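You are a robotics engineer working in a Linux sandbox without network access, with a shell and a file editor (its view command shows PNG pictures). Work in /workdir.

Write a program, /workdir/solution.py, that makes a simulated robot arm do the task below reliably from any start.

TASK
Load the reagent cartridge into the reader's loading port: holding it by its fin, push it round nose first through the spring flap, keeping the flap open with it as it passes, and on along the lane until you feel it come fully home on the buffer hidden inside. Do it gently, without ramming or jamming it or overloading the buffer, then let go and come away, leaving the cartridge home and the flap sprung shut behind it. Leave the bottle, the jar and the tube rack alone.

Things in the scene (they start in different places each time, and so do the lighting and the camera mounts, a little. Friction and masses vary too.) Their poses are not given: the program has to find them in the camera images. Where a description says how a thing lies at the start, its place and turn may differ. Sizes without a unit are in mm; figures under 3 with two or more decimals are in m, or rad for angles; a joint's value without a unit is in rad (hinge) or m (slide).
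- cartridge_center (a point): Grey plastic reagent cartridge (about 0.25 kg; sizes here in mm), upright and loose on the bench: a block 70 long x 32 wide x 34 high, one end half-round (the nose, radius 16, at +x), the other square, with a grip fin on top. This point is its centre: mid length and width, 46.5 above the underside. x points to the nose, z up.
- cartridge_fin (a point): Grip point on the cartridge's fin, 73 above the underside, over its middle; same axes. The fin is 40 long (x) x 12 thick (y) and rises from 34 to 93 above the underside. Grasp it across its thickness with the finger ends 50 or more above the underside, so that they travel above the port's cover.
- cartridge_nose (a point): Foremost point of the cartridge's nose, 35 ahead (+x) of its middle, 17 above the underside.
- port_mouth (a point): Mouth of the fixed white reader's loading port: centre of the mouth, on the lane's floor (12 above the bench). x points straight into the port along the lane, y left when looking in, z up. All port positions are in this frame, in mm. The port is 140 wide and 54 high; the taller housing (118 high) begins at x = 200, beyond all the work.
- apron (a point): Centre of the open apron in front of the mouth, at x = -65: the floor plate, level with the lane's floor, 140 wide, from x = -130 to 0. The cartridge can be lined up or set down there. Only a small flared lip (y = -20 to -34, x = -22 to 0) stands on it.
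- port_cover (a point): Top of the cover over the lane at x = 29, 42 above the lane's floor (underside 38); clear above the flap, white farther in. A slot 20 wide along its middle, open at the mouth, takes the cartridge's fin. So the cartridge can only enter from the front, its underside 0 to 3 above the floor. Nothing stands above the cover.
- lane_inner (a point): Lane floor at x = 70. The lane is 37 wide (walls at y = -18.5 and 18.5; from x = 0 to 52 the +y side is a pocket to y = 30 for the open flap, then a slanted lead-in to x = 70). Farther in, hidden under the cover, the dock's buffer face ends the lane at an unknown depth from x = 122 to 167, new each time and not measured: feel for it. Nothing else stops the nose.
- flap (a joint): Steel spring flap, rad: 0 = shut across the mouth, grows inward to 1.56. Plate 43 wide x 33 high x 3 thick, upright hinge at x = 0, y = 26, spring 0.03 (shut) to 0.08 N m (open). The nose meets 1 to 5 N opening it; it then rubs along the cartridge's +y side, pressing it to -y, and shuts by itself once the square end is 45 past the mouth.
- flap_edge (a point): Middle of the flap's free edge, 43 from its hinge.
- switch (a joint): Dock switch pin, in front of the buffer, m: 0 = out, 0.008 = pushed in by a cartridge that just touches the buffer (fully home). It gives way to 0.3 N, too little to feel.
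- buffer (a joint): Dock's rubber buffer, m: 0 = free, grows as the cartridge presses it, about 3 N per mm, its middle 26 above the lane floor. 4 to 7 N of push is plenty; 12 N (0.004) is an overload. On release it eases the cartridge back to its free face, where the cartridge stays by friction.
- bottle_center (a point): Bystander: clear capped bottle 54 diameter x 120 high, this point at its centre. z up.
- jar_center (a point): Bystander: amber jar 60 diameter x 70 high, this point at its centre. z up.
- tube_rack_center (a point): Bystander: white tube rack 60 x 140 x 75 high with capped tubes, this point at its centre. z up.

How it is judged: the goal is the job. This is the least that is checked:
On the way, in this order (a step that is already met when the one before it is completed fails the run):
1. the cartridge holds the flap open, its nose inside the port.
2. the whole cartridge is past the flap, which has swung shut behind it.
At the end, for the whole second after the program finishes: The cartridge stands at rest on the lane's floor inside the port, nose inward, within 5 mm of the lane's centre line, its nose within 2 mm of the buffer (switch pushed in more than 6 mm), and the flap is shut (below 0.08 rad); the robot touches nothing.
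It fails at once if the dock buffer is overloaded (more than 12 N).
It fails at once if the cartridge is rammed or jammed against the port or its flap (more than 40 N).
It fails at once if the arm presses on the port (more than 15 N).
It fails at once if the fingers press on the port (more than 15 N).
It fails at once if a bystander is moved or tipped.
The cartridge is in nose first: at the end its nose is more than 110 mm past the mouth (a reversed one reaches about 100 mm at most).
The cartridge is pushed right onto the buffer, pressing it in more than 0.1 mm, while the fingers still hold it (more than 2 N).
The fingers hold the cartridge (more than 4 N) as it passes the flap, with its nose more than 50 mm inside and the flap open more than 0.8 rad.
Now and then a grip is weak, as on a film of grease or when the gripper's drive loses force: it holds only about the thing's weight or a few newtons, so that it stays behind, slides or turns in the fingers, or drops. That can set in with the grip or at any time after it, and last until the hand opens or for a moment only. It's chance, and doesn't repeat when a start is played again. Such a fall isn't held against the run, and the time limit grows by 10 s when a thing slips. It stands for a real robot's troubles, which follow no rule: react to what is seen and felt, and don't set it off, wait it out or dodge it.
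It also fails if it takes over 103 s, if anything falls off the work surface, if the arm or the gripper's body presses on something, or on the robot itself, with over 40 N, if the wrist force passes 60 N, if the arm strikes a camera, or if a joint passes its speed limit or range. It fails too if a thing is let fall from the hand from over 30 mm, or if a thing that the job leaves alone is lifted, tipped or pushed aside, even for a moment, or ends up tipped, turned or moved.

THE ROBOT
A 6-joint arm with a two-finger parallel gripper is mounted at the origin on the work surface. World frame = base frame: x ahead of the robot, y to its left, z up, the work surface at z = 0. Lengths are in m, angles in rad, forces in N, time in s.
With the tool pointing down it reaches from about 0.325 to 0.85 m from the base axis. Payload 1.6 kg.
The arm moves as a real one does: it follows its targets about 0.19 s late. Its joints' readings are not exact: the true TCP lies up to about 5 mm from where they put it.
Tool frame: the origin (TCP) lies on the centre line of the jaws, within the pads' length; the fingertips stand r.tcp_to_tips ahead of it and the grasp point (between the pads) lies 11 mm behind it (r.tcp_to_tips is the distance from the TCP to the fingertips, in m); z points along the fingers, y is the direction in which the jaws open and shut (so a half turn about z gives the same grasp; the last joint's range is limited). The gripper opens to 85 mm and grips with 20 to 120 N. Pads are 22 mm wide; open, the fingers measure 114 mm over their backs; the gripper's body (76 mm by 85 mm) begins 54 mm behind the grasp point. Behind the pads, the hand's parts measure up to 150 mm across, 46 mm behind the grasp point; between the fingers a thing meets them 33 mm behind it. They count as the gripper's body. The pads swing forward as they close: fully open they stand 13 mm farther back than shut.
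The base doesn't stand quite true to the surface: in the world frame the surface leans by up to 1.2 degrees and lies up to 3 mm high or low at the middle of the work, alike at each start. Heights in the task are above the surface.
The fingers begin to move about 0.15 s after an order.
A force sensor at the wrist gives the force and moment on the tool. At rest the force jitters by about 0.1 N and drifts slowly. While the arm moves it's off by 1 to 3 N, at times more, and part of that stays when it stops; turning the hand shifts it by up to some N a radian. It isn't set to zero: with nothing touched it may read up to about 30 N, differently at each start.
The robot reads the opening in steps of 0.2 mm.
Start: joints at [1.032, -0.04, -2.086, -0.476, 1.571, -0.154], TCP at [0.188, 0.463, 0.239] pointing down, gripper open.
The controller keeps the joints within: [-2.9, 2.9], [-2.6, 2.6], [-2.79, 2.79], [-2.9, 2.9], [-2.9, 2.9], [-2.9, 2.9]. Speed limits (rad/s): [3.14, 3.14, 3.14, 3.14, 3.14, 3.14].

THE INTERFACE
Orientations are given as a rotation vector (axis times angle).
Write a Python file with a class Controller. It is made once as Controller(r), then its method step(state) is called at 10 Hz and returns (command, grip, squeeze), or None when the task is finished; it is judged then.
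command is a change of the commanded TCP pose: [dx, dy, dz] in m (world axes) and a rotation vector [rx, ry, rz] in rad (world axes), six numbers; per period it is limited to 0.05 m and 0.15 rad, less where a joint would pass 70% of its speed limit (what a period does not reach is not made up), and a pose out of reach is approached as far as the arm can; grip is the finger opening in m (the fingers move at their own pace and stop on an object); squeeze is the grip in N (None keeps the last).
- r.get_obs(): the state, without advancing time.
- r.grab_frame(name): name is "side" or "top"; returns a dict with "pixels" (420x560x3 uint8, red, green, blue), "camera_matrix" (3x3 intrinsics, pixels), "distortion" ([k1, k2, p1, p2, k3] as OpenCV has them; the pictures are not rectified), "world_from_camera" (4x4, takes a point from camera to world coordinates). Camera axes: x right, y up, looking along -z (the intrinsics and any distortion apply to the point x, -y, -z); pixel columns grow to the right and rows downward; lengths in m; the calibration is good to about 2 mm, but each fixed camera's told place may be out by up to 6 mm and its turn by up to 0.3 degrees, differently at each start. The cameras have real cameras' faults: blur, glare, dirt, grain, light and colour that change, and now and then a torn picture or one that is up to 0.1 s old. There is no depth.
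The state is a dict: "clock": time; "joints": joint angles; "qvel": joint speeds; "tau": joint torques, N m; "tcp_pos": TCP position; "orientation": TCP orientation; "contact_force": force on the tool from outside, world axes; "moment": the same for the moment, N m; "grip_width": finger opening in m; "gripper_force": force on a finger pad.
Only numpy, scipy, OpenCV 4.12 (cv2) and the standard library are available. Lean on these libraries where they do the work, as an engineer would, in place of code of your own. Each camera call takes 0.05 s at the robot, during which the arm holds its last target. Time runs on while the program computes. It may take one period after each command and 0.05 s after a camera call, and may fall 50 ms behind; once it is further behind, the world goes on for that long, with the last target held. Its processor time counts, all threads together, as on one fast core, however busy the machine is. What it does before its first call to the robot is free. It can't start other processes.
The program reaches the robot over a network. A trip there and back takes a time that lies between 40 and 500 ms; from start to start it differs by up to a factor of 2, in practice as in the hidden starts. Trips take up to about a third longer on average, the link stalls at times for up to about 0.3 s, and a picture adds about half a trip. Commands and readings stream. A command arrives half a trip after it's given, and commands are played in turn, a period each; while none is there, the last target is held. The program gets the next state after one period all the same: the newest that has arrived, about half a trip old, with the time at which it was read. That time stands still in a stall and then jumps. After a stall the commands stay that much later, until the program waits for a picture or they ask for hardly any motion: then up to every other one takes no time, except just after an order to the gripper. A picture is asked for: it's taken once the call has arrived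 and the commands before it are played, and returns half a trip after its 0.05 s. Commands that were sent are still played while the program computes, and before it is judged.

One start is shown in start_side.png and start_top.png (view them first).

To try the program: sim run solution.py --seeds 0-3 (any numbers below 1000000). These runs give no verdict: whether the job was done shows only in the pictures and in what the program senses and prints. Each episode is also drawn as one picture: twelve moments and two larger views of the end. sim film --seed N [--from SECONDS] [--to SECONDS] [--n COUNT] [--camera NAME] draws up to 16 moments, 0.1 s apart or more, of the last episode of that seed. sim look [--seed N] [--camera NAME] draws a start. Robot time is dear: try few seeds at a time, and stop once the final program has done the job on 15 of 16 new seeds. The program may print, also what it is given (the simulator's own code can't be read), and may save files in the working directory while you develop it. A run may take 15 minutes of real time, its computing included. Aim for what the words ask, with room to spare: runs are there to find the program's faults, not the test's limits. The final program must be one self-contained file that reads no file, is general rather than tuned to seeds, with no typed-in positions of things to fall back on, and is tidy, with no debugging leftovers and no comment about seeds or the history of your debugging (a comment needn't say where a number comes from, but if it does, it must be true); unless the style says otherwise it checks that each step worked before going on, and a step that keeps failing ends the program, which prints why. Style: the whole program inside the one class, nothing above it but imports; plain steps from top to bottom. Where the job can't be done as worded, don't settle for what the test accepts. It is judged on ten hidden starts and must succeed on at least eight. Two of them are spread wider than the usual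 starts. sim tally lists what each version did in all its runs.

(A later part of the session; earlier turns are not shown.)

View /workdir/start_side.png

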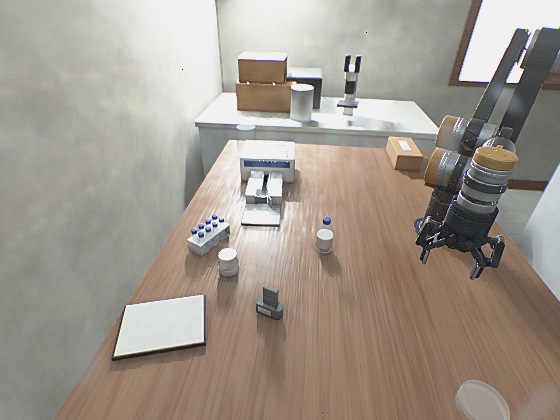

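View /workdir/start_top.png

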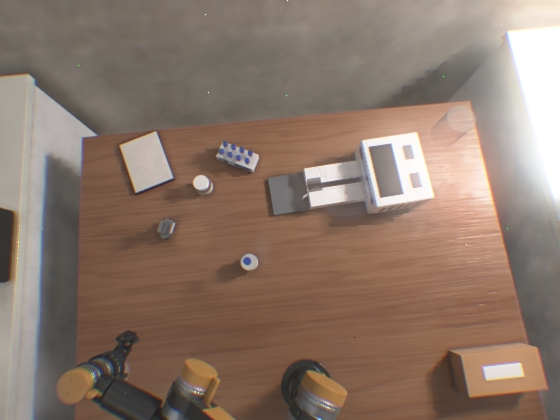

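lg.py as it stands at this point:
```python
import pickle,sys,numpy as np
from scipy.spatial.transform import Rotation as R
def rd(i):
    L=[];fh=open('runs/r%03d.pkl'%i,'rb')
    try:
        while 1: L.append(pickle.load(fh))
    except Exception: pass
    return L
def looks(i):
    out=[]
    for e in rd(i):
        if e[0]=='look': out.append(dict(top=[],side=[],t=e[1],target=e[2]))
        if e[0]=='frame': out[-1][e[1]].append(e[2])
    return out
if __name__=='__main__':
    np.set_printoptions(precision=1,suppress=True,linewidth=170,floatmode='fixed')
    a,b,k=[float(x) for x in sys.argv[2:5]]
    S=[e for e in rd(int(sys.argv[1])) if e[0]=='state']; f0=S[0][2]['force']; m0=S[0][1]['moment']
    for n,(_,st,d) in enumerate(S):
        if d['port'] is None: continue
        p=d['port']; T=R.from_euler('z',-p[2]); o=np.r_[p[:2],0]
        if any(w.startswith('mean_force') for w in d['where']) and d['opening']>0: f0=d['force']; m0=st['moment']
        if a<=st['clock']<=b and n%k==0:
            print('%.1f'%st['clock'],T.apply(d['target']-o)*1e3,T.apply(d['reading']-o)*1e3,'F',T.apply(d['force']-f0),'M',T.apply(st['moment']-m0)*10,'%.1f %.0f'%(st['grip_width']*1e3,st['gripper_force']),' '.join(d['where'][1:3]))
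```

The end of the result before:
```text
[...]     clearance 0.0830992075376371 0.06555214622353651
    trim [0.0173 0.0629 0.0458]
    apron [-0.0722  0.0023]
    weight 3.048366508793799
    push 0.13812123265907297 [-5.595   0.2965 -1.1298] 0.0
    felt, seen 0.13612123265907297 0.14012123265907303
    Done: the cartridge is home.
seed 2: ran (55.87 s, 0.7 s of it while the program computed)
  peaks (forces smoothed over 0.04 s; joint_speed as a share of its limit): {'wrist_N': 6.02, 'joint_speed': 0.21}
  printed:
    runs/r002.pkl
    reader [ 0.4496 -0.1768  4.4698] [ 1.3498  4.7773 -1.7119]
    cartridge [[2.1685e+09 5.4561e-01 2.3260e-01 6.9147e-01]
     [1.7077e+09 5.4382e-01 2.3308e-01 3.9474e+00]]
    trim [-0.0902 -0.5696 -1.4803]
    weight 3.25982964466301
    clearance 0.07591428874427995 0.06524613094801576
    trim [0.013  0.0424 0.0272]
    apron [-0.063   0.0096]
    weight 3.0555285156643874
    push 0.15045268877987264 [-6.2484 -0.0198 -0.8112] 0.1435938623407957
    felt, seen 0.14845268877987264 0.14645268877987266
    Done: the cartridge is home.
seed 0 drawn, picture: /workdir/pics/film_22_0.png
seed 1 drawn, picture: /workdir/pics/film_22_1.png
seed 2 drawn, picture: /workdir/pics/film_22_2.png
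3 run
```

```bash
cd /workdir; python3 lg.py 2 24 70 4 | cut -c1-150; python3 lg.py 3 56 63 1| cut -c1-150
```

View /workdir/pics/film_22_2.png

```text
24.1 [-70.0  -0.0  82.5] [-70.0  -0.1  82.4] F [-0.1 -0.0 -3.1] M [-0.1  0.5  0.1] 11.5 31 line_up:159 check_weight:289
24.5 [-70.6  -2.9  82.5] [-70.0  -0.1  82.4] F [-0.0 -0.2 -3.1] M [-0.1  0.6  0.1] 11.5 31 line_up:160 move:336
24.9 [-71.9  -9.1  82.5] [-70.0  -0.0  82.5] F [-0.1 -0.2 -3.1] M [-0.1  0.6  0.1] 11.5 31 line_up:160 move:336
25.3 [-67.2  -9.6  82.5] [-70.6  -3.5  82.6] F [ 0.4 -0.0 -3.6] M [-0.1  0.5  0.0] 11.5 31 push_through_flap:180
25.7 [-60.8  -9.6  82.5] [-71.8  -9.0  82.5] F [-0.2 -0.2 -3.2] M [-0.2  0.6 -0.0] 11.5 31 push_through_flap:180
26.1 [-55.2  -9.6  82.5] [-67.3  -9.6  82.4] F [ 0.2 -0.0 -3.0] M [-0.2  0.6  0.0] 11.5 31 push_through_flap:180
26.5 [-52.0  -9.6  82.5] [-60.2  -9.7  82.4] F [ 0.1 -0.2 -3.5] M [-0.1  0.5 -0.1] 11.5 31 push_through_flap:180
26.9 [-48.8  -9.6  82.5] [-55.1  -9.7  82.4] F [-0.0 -0.3 -3.2] M [-0.0  0.6  0.1] 11.5 31 push_through_flap:180
27.3 [-45.6  -9.6  82.5] [-51.8  -9.7  82.4] F [-0.0 -0.2 -3.2] M [-0.1  0.6  0.0] 11.5 31 push_through_flap:180
27.7 [-42.4  -9.6  82.5] [-48.7  -9.8  82.4] F [-0.2 -0.2 -3.0] M [-0.0  0.5  0.2] 11.5 31 push_through_flap:180
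28.1 [-39.2  -9.6  82.5] [-45.5  -9.9  82.3] F [-0.2 -0.2 -3.3] M [-0.1  0.6  0.1] 11.5 31 push_through_flap:180
28.5 [-36.0  -9.6  82.5] [-43.3  -9.9  82.3] F [-1.5 -0.2 -3.3] M [-0.6  3.5  0.0] 11.5 31 push_through_flap:180
28.9 [-32.8  -9.6  82.5] [-39.1  -9.6  82.7] F [-1.9 -0.2 -3.7] M [-0.4  4.7  0.1] 11.5 31 push_through_flap:180
29.3 [-29.6  -9.6  82.5] [-36.0  -9.6  82.7] F [-2.1 -0.3 -3.3] M [-0.7  5.6  0.1] 11.5 31 push_through_flap:180
29.7 [-26.4  -9.6  82.5] [-32.8  -9.6  82.6] F [-2.8 -1.1 -3.0] M [-1.8  6.4 -0.1] 11.5 31 push_through_flap:180
30.1 [-23.2  -9.6  82.5] [-29.6  -9.7  82.4] F [-2.6 -1.3 -3.3] M [-2.9  6.9 -0.1] 11.5 31 push_through_flap:180
30.5 [-20.0  -9.6  82.5] [-26.3  -9.8  82.3] F [-3.1 -2.0 -3.4] M [-4.3  7.2 -0.4] 11.5 31 push_through_flap:180
30.9 [-16.8  -9.6  82.5] [-23.1  -9.7  82.4] F [-2.6 -2.3 -3.3] M [-5.1  6.9 -0.5] 11.5 31 push_through_flap:180
31.3 [-13.6  -9.6  82.5] [-21.2  -9.7  82.4] F [-2.5 -2.1 -3.2] M [-5.8  6.7 -0.5] 11.5 31 push_through_flap:180
31.7 [-7.2 -9.6 82.5] [-18.2  -9.7  82.4] F [-2.3 -2.5 -3.1] M [-6.1  6.1 -0.6] 11.5 31 push_through_flap:180
32.1 [-0.8 -9.6 82.5] [-14.9  -9.7  82.4] F [-1.9 -2.7 -3.4] M [-6.4  5.3 -0.7] 11.5 31 push_through_flap:180
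32.5 [ 5.6 -9.6 82.5] [-10.6  -9.7  82.5] F [-1.8 -2.7 -3.1] M [-6.3  4.5 -0.6] 11.5 31 push_through_flap:180
32.9 [12.0 -9.6 82.5] [-3.3 -9.6 82.5] F [-1.1 -2.7 -3.4] M [-5.8  3.4 -0.6] 11.5 31 push_through_flap:180
33.3 [18.4 -9.6 82.5] [ 3.3 -9.6 82.5] F [-1.2 -2.2 -3.2] M [-5.1  2.6 -0.5] 11.5 31 push_through_flap:180
33.7 [24.8 -9.6 82.5] [ 9.6 -9.7 82.5] F [-0.6 -2.2 -3.1] M [-4.4  2.4 -0.4] 11.5 31 push_through_flap:180
34.1 [31.2 -9.6 82.5] [16.9 -9.8 82.5] F [-0.2 -1.9 -2.8] M [-4.2  1.6 -0.4] 11.5 31 push_through_flap:180
34.5 [37.6 -9.6 82.5] [21.5 -9.8 82.4] F [-0.7 -1.7 -3.3] M [-4.3  1.5 -0.3] 11.5 31 push_through_flap:180
34.9 [44.0 -9.6 82.5] [27.9 -9.7 82.5] F [-0.4 -2.0 -3.2] M [-4.4  1.4 -0.3] 11.5 31 push_through_flap:180
35.3 [50.4 -9.6 82.5] [35.1 -9.7 82.4] F [-0.4 -1.8 -3.3] M [-4.4  1.4 -0.1] 11.5 31 push_through_flap:180
35.7 [56.8 -9.6 82.5] [41.3 -9.7 82.4] F [-0.5 -1.8 -3.5] M [-4.3  1.5  0.0] 11.5 31 push_through_flap:180
36.1 [63.2 -9.6 82.5] [47.3 -9.7 82.4] F [-0.8 -1.8 -3.4] M [-4.3  1.5  0.1] 11.5 31 push_through_flap:180
36.5 [69.6 -9.6 82.5] [54.1 -9.7 82.4] F [-0.5 -1.9 -3.2] M [-4.3  1.5  0.3] 11.5 31 push_through_flap:180
36.9 [74.4 -9.6 82.5] [60.6 -9.6 82.5] F [-0.6 -1.9 -3.2] M [-4.3  1.5  0.3] 11.5 31 push_through_flap:181 pause:340
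37.3 [74.4 -9.6 82.5] [67.1 -9.6 82.5] F [-1.0 -1.8 -3.2] M [-4.2  1.4  0.5] 11.5 31 push_through_flap:181 pause:340
37.6 [74.4 -9.6 82.5] [70.7 -9.0 82.8] F [ 0.3  0.0 -3.1] M [-0.2  0.2  0.1] 11.5 31 push_through_flap:181 pause:340
38.1 [76.0 -9.6 82.5] [74.3 -9.6 82.5] F [-0.2 -0.1 -3.3] M [-0.1  0.6  0.1] 11.5 31 push_onto_buffer:193
38.5 [77.0 -9.6 82.5] [74.6 -9.7 82.4] F [-0.1 -0.1 -3.3] M [-0.0  0.6  0.1] 11.5 31 push_onto_buffer:193
38.9 [78.4 -9.6 82.5] [76.1 -9.7 82.4] F [-0.3 -0.0 -3.1] M [-0.1  0.5  0.0] 11.5 31 push_onto_buffer:193
39.3 [79.5 -9.6 82.5] [77.1 -9.7 82.4] F [-0.2 -0.0 -3.3] M [-0.1  0.7  0.1] 11.5 31 push_onto_buffer:193
39.7 [80.8 -9.6 82.5] [78.4 -9.7 82.4] F [-0.2  0.1 -3.3] M [-0.1  0.6 -0.0] 11.5 31 push_onto_buffer:193
40.1 [82.0 -9.6 82.5] [79.6 -9.7 82.4] F [-0.1 -0.2 -3.3] M [-0.1  0.5 -0.0] 11.5 31 push_onto_buffer:193
40.5 [83.2 -9.6 82.5] [80.9 -9.7 82.4] F [-0.1  0.0 -3.3] M [-0.1  0.6  0.0] 11.5 31 push_onto_buffer:193
40.9 [84.4 -9.6 82.5] [82.0 -9.7 82.4] F [-0.3 -0.1 -3.2] M [-0.0  0.6  0.1] 11.5 31 push_onto_buffer:193
41.3 [85.7 -9.6 82.5] [83.3 -9.7 82.4] F [-0.2 -0.2 -3.2] M [0.0 0.5 0.1] 11.5 31 push_onto_buffer:193
41.7 [86.9 -9.6 82.5] [84.5 -9.7 82.4] F [-0.5 -0.1 -3.2] M [-0.1  0.5  0.1] 11.5 31 push_onto_buffer:193
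42.1 [88.2 -9.6 82.5] [85.8 -9.7 82.4] F [ 0.0 -0.4 -3.2] M [0.0 0.6 0.1] 11.5 31 push_onto_buffer:193
42.5 [89.4 -9.6 82.5] [87.0 -9.7 82.4] F [-0.3  0.1 -3.0] M [-0.0  0.5 -0.0] 11.5 31 push_onto_buffer:193
42.9 [90.5 -9.6 82.5] [88.1 -9.7 82.4] F [-0.2 -0.1 -3.0] M [-0.1  0.5 -0.0] 11.5 31 push_onto_buffer:193
43.3 [91.8 -9.6 82.5] [89.4 -9.7 82.4] F [-0.4 -0.2 -3.3] M [-0.1  0.6  0.1] 11.5 31 push_onto_buffer:193
43.7 [93.0 -9.6 82.5] [90.6 -9.7 82.4] F [-0.2 -0.1 -3.2] M [-0.0  0.6  0.2] 11.5 31 push_onto_buffer:193
44.1 [94.0 -9.6 82.5] [91.7 -9.7 82.4] F [-0.4 -0.0 -3.2] M [-0.1  0.6  0.1] 11.5 31 push_onto_buffer:193
44.5 [95.3 -9.6 82.5] [92.9 -9.7 82.4] F [ 0.1  0.0 -3.3] M [-0.1  0.6  0.1] 11.5 31 push_onto_buffer:193
44.9 [96.5 -9.6 82.5] [94.1 -9.7 82.5] F [ 0.0 -0.2 -3.1] M [-0.1  0.6  0.0] 11.5 31 push_onto_buffer:193
45.3 [97.7 -9.6 82.5] [95.3 -9.7 82.4] F [-0.4 -0.3 -3.3] M [-0.0  0.6  0.1] 11.5 31 push_onto_buffer:193
45.7 [98.9 -9.6 82.5] [96.5 -9.7 82.4] F [ 0.0  0.0 -3.5] M [-0.1  0.6  0.1] 11.5 31 push_onto_buffer:193
46.1 [100.2  -9.6  82.5] [97.8 -9.6 82.5] F [-0.2 -0.3 -3.3] M [-0.1  0.5  0.1] 11.5 31 push_onto_buffer:193
46.5 [101.3  -9.6  82.5] [98.9 -9.7 82.4] F [-0.1  0.1 -3.4] M [0.0 0.7 0.0] 11.5 31 push_onto_buffer:193
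46.9 [102.5  -9.6  82.5] [100.1  -9.6  82.5] F [-0.3  0.2 -3.3] M [-0.1  0.9  0.1] 11.5 31 push_onto_buffer:193
47.3 [103.7  -9.6  82.5] [101.3  -9.7  82.4] F [-0.2  0.1 -3.3] M [0.0 0.9 0.1] 11.5 31 push_onto_buffer:193
47.7 [105.0  -9.6  82.5] [102.6  -9.6  82.5] F [-0.2 -0.1 -3.4] M [0.0 1.0 0.1] 11.5 31 push_onto_buffer:193
48.1 [106.1  -9.6  82.5] [103.7  -9.6  82.5] F [-0.5  0.2 -3.3] M [0.0 1.1 0.0] 11.5 31 push_onto_buffer:193
48.5 [107.2  -9.6  82.5] [104.8  -9.7  82.4] F [-0.3  0.1 -3.2] M [0.0 1.2 0.1] 11.5 31 push_onto_buffer:193
48.9 [108.1  -9.6  82.5] [105.7  -9.6  82.4] F [-0.8 -0.3 -3.0] M [-0.6  2.0  0.0] 11.5 31 push_onto_buffer:193
49.3 [108.5  -9.6  82.5] [106.6  -9.4  82.4] F [-2.9  0.1 -2.6] M [0.0 7.1 0.1] 11.5 31 push_onto_buffer:194 pause:340
49.7 [108.5  -9.6  82.5] [107.6  -9.5  82.5] F [-5.6  0.2 -1.4] M [ 0.4 11.7  0.3] 11.5 31 push_onto_buffer:194 pause:340
50.1 [108.5  -9.6  82.5] [107.9  -9.5  82.5] F [-6.1  0.0 -1.0] M [-0.1 13.2  0.1] 11.5 31 push_onto_buffer:194 pause:340
50.5 [107.5  -9.6  82.5] [107.9  -9.5  82.5] F [-6.3 -0.0 -0.9] M [-0.2 13.3  0.2] 11.5 31 push_onto_buffer:200 move:336
50.9 [106.5  -9.6  82.5] [107.9  -9.5  82.5] F [-6.2 -0.1 -0.8] M [-0.2 13.3  0.2] 11.5 31 push_onto_buffer:201 pause:340
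51.3 [106.5  -9.6  82.5] [107.9  -9.5  82.5] F [-6.1 -0.1 -0.7] M [ 0.1 13.3  0.2] 11.5 31 let_go:304 open_hand:298
51.7 [106.5  -9.6  82.5] [107.6  -9.4  82.4] F [-5.3 -0.5 -1.2] M [-1.0 11.5  0.1] 11.5 31 let_go:304 open_hand:298
52.1 [106.5  -9.6  88.0] [108.8  -9.8  82.6] F [-0.1  0.4  0.3] M [0.0 0.1 0.1] 38.0 0 let_go:305 move:336
52.5 [106.5  -9.6 153.6] [107.0  -9.8  82.3] F [-0.2 -0.0  0.1] M [-0.0  0.1  0.0] 38.0 0 let_go:305 move:336
56.0 [123.0  -3.5  82.5] [120.8  -3.6  82.4] F [ 0.0  0.2 -2.5] M [0.0 0.2 0.0] 11.5 32 push_onto_buffer:193
56.1 [123.4  -3.5  82.5] [121.1  -3.6  82.4] F [ 0.1  0.3 -2.5] M [0.0 0.2 0.1] 11.5 32 push_onto_buffer:193
56.2 [123.8  -3.5  82.5] [121.5  -3.6  82.4] F [-0.2  0.2 -2.7] M [ 0.1  0.2 -0.0] 11.5 32 push_onto_buffer:193
56.3 [124.1  -3.5  82.5] [121.7  -3.6  82.4] F [-0.2  0.3 -2.6] M [ 0.1  0.3 -0.0] 11.5 32 push_onto_buffer:193
56.4 [124.3  -3.5  82.5] [121.9  -3.6  82.4] F [ 0.0  0.3 -2.5] M [ 0.1  0.3 -0.1] 11.5 32 push_onto_buffer:193
56.5 [124.5  -3.5  82.5] [122.1  -3.6  82.4] F [ 0.1  0.5 -2.4] M [0.1 0.5 0.0] 11.5 32 push_onto_buffer:193
56.6 [124.6  -3.5  82.5] [122.2  -3.6  82.4] F [-0.2  0.4 -2.5] M [0.1 0.4 0.0] 11.5 32 push_onto_buffer:193
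56.7 [124.9  -3.5  82.5] [122.5  -3.6  82.4] F [-0.3  0.4 -2.6] M [0.1 0.3 0.1] 11.5 32 push_onto_buffer:193
56.8 [125.1  -3.5  82.5] [122.7  -3.6  82.4] F [-0.2  0.3 -2.4] M [0.1 0.4 0.1] 11.5 32 push_onto_buffer:193
56.9 [125.5  -3.5  82.5] [123.1  -3.6  82.4] F [-0.2  0.4 -2.1] M [0.1 0.4 0.0] 11.5 32 push_onto_buffer:193
57.0 [125.9  -3.5  82.5] [123.6  -3.6  82.4] F [-0.2  0.2 -2.3] M [ 0.1  0.4 -0.0] 11.5 32 push_onto_buffer:193
57.1 [126.3  -3.5  82.5] [123.9  -3.7  82.4] F [-0.1  0.4 -2.6] M [ 0.2  0.5 -0.0] 11.5 32 push_onto_buffer:193
57.2 [126.5  -3.5  82.5] [124.1  -3.7  82.4] F [-0.3  0.2 -2.4] M [0.2 0.4 0.0] 11.5 32 push_onto_buffer:193
57.3 [126.6  -3.5  82.5] [124.2  -3.6  82.4] F [-0.2  0.1 -2.4] M [0.1 0.5 0.0] 11.5 32 push_onto_buffer:193
57.4 [126.9  -3.5  82.5] [124.5  -3.6  82.4] F [-0.1  0.2 -2.5] M [0.2 0.6 0.1] 11.5 32 push_onto_buffer:193
57.5 [127.0  -3.5  82.5] [124.6  -3.6  82.4] F [-0.3  0.4 -2.4] M [0.3 0.6 0.1] 11.5 32 push_onto_buffer:193
57.6 [127.3  -3.5  82.5] [124.9  -3.6  82.4] F [-0.4  0.4 -2.3] M [0.2 0.6 0.1] 11.5 32 push_onto_buffer:193
57.7 [127.7  -3.5  82.5] [125.3  -3.6  82.4] F [-0.4  0.0 -2.3] M [ 0.2  0.5 -0.0] 11.5 32 push_onto_buffer:193
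57.8 [128.1  -3.5  82.5] [125.7  -3.6  82.4] F [-0.3  0.5 -2.3] M [0.2 0.7 0.1] 11.5 32 push_onto_buffer:193
57.9 [128.4  -3.5  82.5] [126.0  -3.6  82.4] F [-0.3  0.3 -2.4] M [0.2 0.7 0.0] 11.5 32 push_onto_buffer:193
58.0 [128.6  -3.5  82.5] [126.2  -3.6  82.4] F [-0.5  0.4 -2.4] M [0.1 1.2 0.1] 11.5 32 push_onto_buffer:193
58.1 [128.6  -3.5  82.5] [126.2  -3.6  82.4] F [-0.7  0.1 -2.3] M [-0.4  1.1  0.0] 11.5 32 push_onto_buffer:193
58.2 [128.6  -3.5  82.5] [126.2  -3.6  82.4] F [-0.4  0.3 -2.1] M [-0.4  1.2 -0.0] 11.5 32 push_onto_buffer:193
58.3 [128.7  -3.5  82.5] [126.3  -3.6  82.3] F [-0.7  0.0 -2.2] M [-0.7  1.4 -0.1] 11.5 32 push_onto_buffer:193
58.4 [128.7  -3.5  82.5] [126.3  -3.6  82.3] F [-0.5  0.1 -2.1] M [-0.7  1.4 -0.0] 11.5 32 push_onto_buffer:193
58.5 [129.1  -3.5  82.5] [126.7  -3.6  82.4] F [-1.7 -0.1 -2.2] M [-0.3  3.9  0.0] 11.5 32 push_onto_buffer:193
58.6 [129.1  -3.5  82.5] [127.1  -3.6  82.4] F [-2.9  0.1 -1.8] M [-0.3  6.0 -0.0] 11.5 32 push_onto_buffer:194 pause:340
58.7 [129.1  -3.5  82.5] [127.5  -3.6  82.4] F [-3.7  0.1 -1.9] M [-0.3  7.9  0.1] 11.5 32 push_onto_buffer:194 pause:340
58.8 [129.1  -3.5  82.5] [127.7  -3.6  82.4] F [-4.0  0.2 -1.2] M [-0.2  9.2  0.1] 11.5 32 push_onto_buffer:194 pause:340
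58.9 [129.1  -3.5  82.5] [127.9  -3.6  82.4] F [-4.7  0.3 -1.5] M [-0.2 10.0  0.0] 11.5 32 push_onto_buffer:194 pause:340
59.0 [129.1  -3.5  82.5] [128.1  -3.6  82.4] F [-5.1  0.4 -1.4] M [ 0.0 11.0  0.1] 11.5 32 push_onto_buffer:194 pause:340
59.1 [129.1  -3.5  82.5] [128.2  -3.6  82.4] F [-5.3  0.4 -1.1] M [ 0.1 11.7  0.2] 11.5 32 push_onto_buffer:194 pause:340
59.2 [129.1  -3.5  82.5] [128.3  -3.6  82.4] F [-5.7  0.3 -1.2] M [ 0.1 12.0  0.1] 11.5 32 push_onto_buffer:194 pause:340
59.3 [129.1  -3.5  82.5] [128.4  -3.6  82.4] F [-5.8  0.2 -1.0] M [-0.5 12.5  0.0] 11.5 32 push_onto_buffer:194 pause:340
59.4 [129.1  -3.5  82.5] [128.4  -3.5  82.4] F [-6.0  0.2 -0.9] M [-0.4 12.8  0.0] 11.5 32 push_onto_buffer:194 pause:340
59.5 [129.1  -3.5  82.5] [128.5  -3.6  82.4] F [-6.0  0.3 -0.9] M [-0.5 12.9  0.1] 11.5 32 push_onto_buffer:194 pause:340
59.6 [128.9  -3.5  82.5] [128.5  -3.6  82.4] F [-5.8  0.0 -0.8] M [-0.5 12.9  0.1] 11.5 32 push_onto_buffer:200 move:336
59.7 [128.4  -3.5  82.5] [128.5  -3.5  82.4] F [-6.1  0.0 -1.1] M [-0.5 12.8  0.0] 11.5 32 push_onto_buffer:200 move:336
59.8 [127.8  -3.5  82.5] [128.5  -3.6  82.4] F [-6.0 -0.1 -0.9] M [-0.5 13.0  0.0] 11.5 32 push_onto_buffer:200 move:336
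59.9 [127.3  -3.5  82.5] [128.5  -3.5  82.4] F [-6.0  0.1 -0.7] M [-0.5 13.1  0.0] 11.5 32 push_onto_buffer:200 move:336
60.0 [127.1  -3.5  82.5] [128.5  -3.5  82.4] F [-6.2 -0.0 -0.6] M [-0.5 12.9 -0.0] 11.5 32 push_onto_buffer:200 move:336
60.1 [127.1  -3.5  82.5] [128.5  -3.5  82.4] F [-5.9 -0.1 -1.0] M [-0.5 13.0  0.1] 11.5 32 push_onto_buffer:201 pause:340
60.2 [127.1  -3.5  82.5] [128.5  -3.5  82.4] F [-6.0  0.1 -0.8] M [-0.4 13.0  0.0] 11.5 32 push_onto_buffer:201 pause:340
60.3 [127.1  -3.5  82.5] [128.5  -3.5  82.4] F [-5.8  0.1 -1.0] M [-0.5 13.0  0.0] 11.5 32 push_onto_buffer:201 pause:340
60.4 [127.1  -3.5  82.5] [128.5  -3.6  82.4] F [-6.0 -0.0 -0.8] M [-0.6 13.0  0.0] 11.5 32 let_go:304 open_hand:298
60.5 [127.1  -3.5  82.5] [128.5  -3.5  82.4] F [-6.0  0.1 -0.7] M [-0.5 13.0 -0.0] 11.5 32 let_go:304 open_hand:298
60.6 [127.1  -3.5  82.5] [128.5  -3.5  82.4] F [-6.0 -0.0 -0.9] M [-0.4 12.9  0.1] 11.5 32 let_go:304 open_hand:298
60.7 [127.1  -3.5  82.5] [128.4  -3.5  82.5] F [-5.7  0.2 -1.0] M [-0.3 12.4  0.1] 11.5 32 let_go:304 open_hand:298
60.8 [127.1  -3.5  82.5] [128.2  -3.5  82.4] F [-5.4  0.3 -1.2] M [-0.5 11.7  0.2] 11.5 32 let_go:304 open_hand:298
60.9 [127.1  -3.5  82.5] [128.2  -3.5  82.4] F [-5.1  0.2 -1.2] M [-0.6 11.3 -0.1] 11.5 32 let_go:304 open_hand:298
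61.0 [127.1  -3.5  82.5] [128.2  -3.5  82.4] F [-5.0  0.1 -1.3] M [-0.5 11.2  0.1] 11.5 32 let_go:304 open_hand:298
61.1 [127.1  -3.5  82.5] [128.1  -3.5  82.4] F [-4.6 -0.1 -1.5] M [-0.6 10.6  0.0] 11.5 32 let_go:304 open_hand:298
61.2 [127.1  -3.5  82.5] [129.5  -3.7  82.5] F [-0.1  0.1  0.2] M [ 0.1  0.1 -0.1] 22.3 0 let_go:304 open_hand:298
61.3 [127.1  -3.5  88.0] [129.9  -3.8  82.5] F [-0.4 -0.0  0.1] M [-0.1  0.1  0.0] 36.1 0 let_go:305 move:336
61.4 [127.1  -3.5  98.9] [129.5  -3.7  82.5] F [-0.1  0.2  0.0] M [-0.0  0.0 -0.1] 38.0 0 let_go:305 move:336
61.5 [127.1  -3.5 115.3] [128.5  -3.5  82.5] F [-0.1  0.3  0.4] M [ 0.1 -0.0  0.0] 38.0 0 let_go:305 move:336
61.6 [127.1  -3.5 137.2] [128.2  -3.5  82.5] F [-0.1  0.3  0.1] M [-0.0  0.0 -0.0] 38.0 0 let_go:305 move:336
61.7 [127.1  -3.5 153.6] [127.9  -3.5  82.5] F [-0.1  0.4 -0.1] M [-0.0  0.0  0.1] 38.0 0 let_go:305 move:336
61.8 [127.1  -3.5 164.5] [127.8  -3.5  82.5] F [-0.2  0.3 -0.0] M [ 0.0 -0.0 -0.0] 38.0 0 let_go:305 move:336
61.9 [127.1  -3.5 170.0] [127.6  -3.6  82.4] F [0.0 0.2 0.0] M [0.0 0.1 0.1] 38.0 0 let_go:305 move:336
62.0 [127.1  -3.5 170.0] [127.5  -3.6  82.4] F [-0.3  0.0 -0.6] M [-0.1  0.0  0.1] 38.0 0
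```

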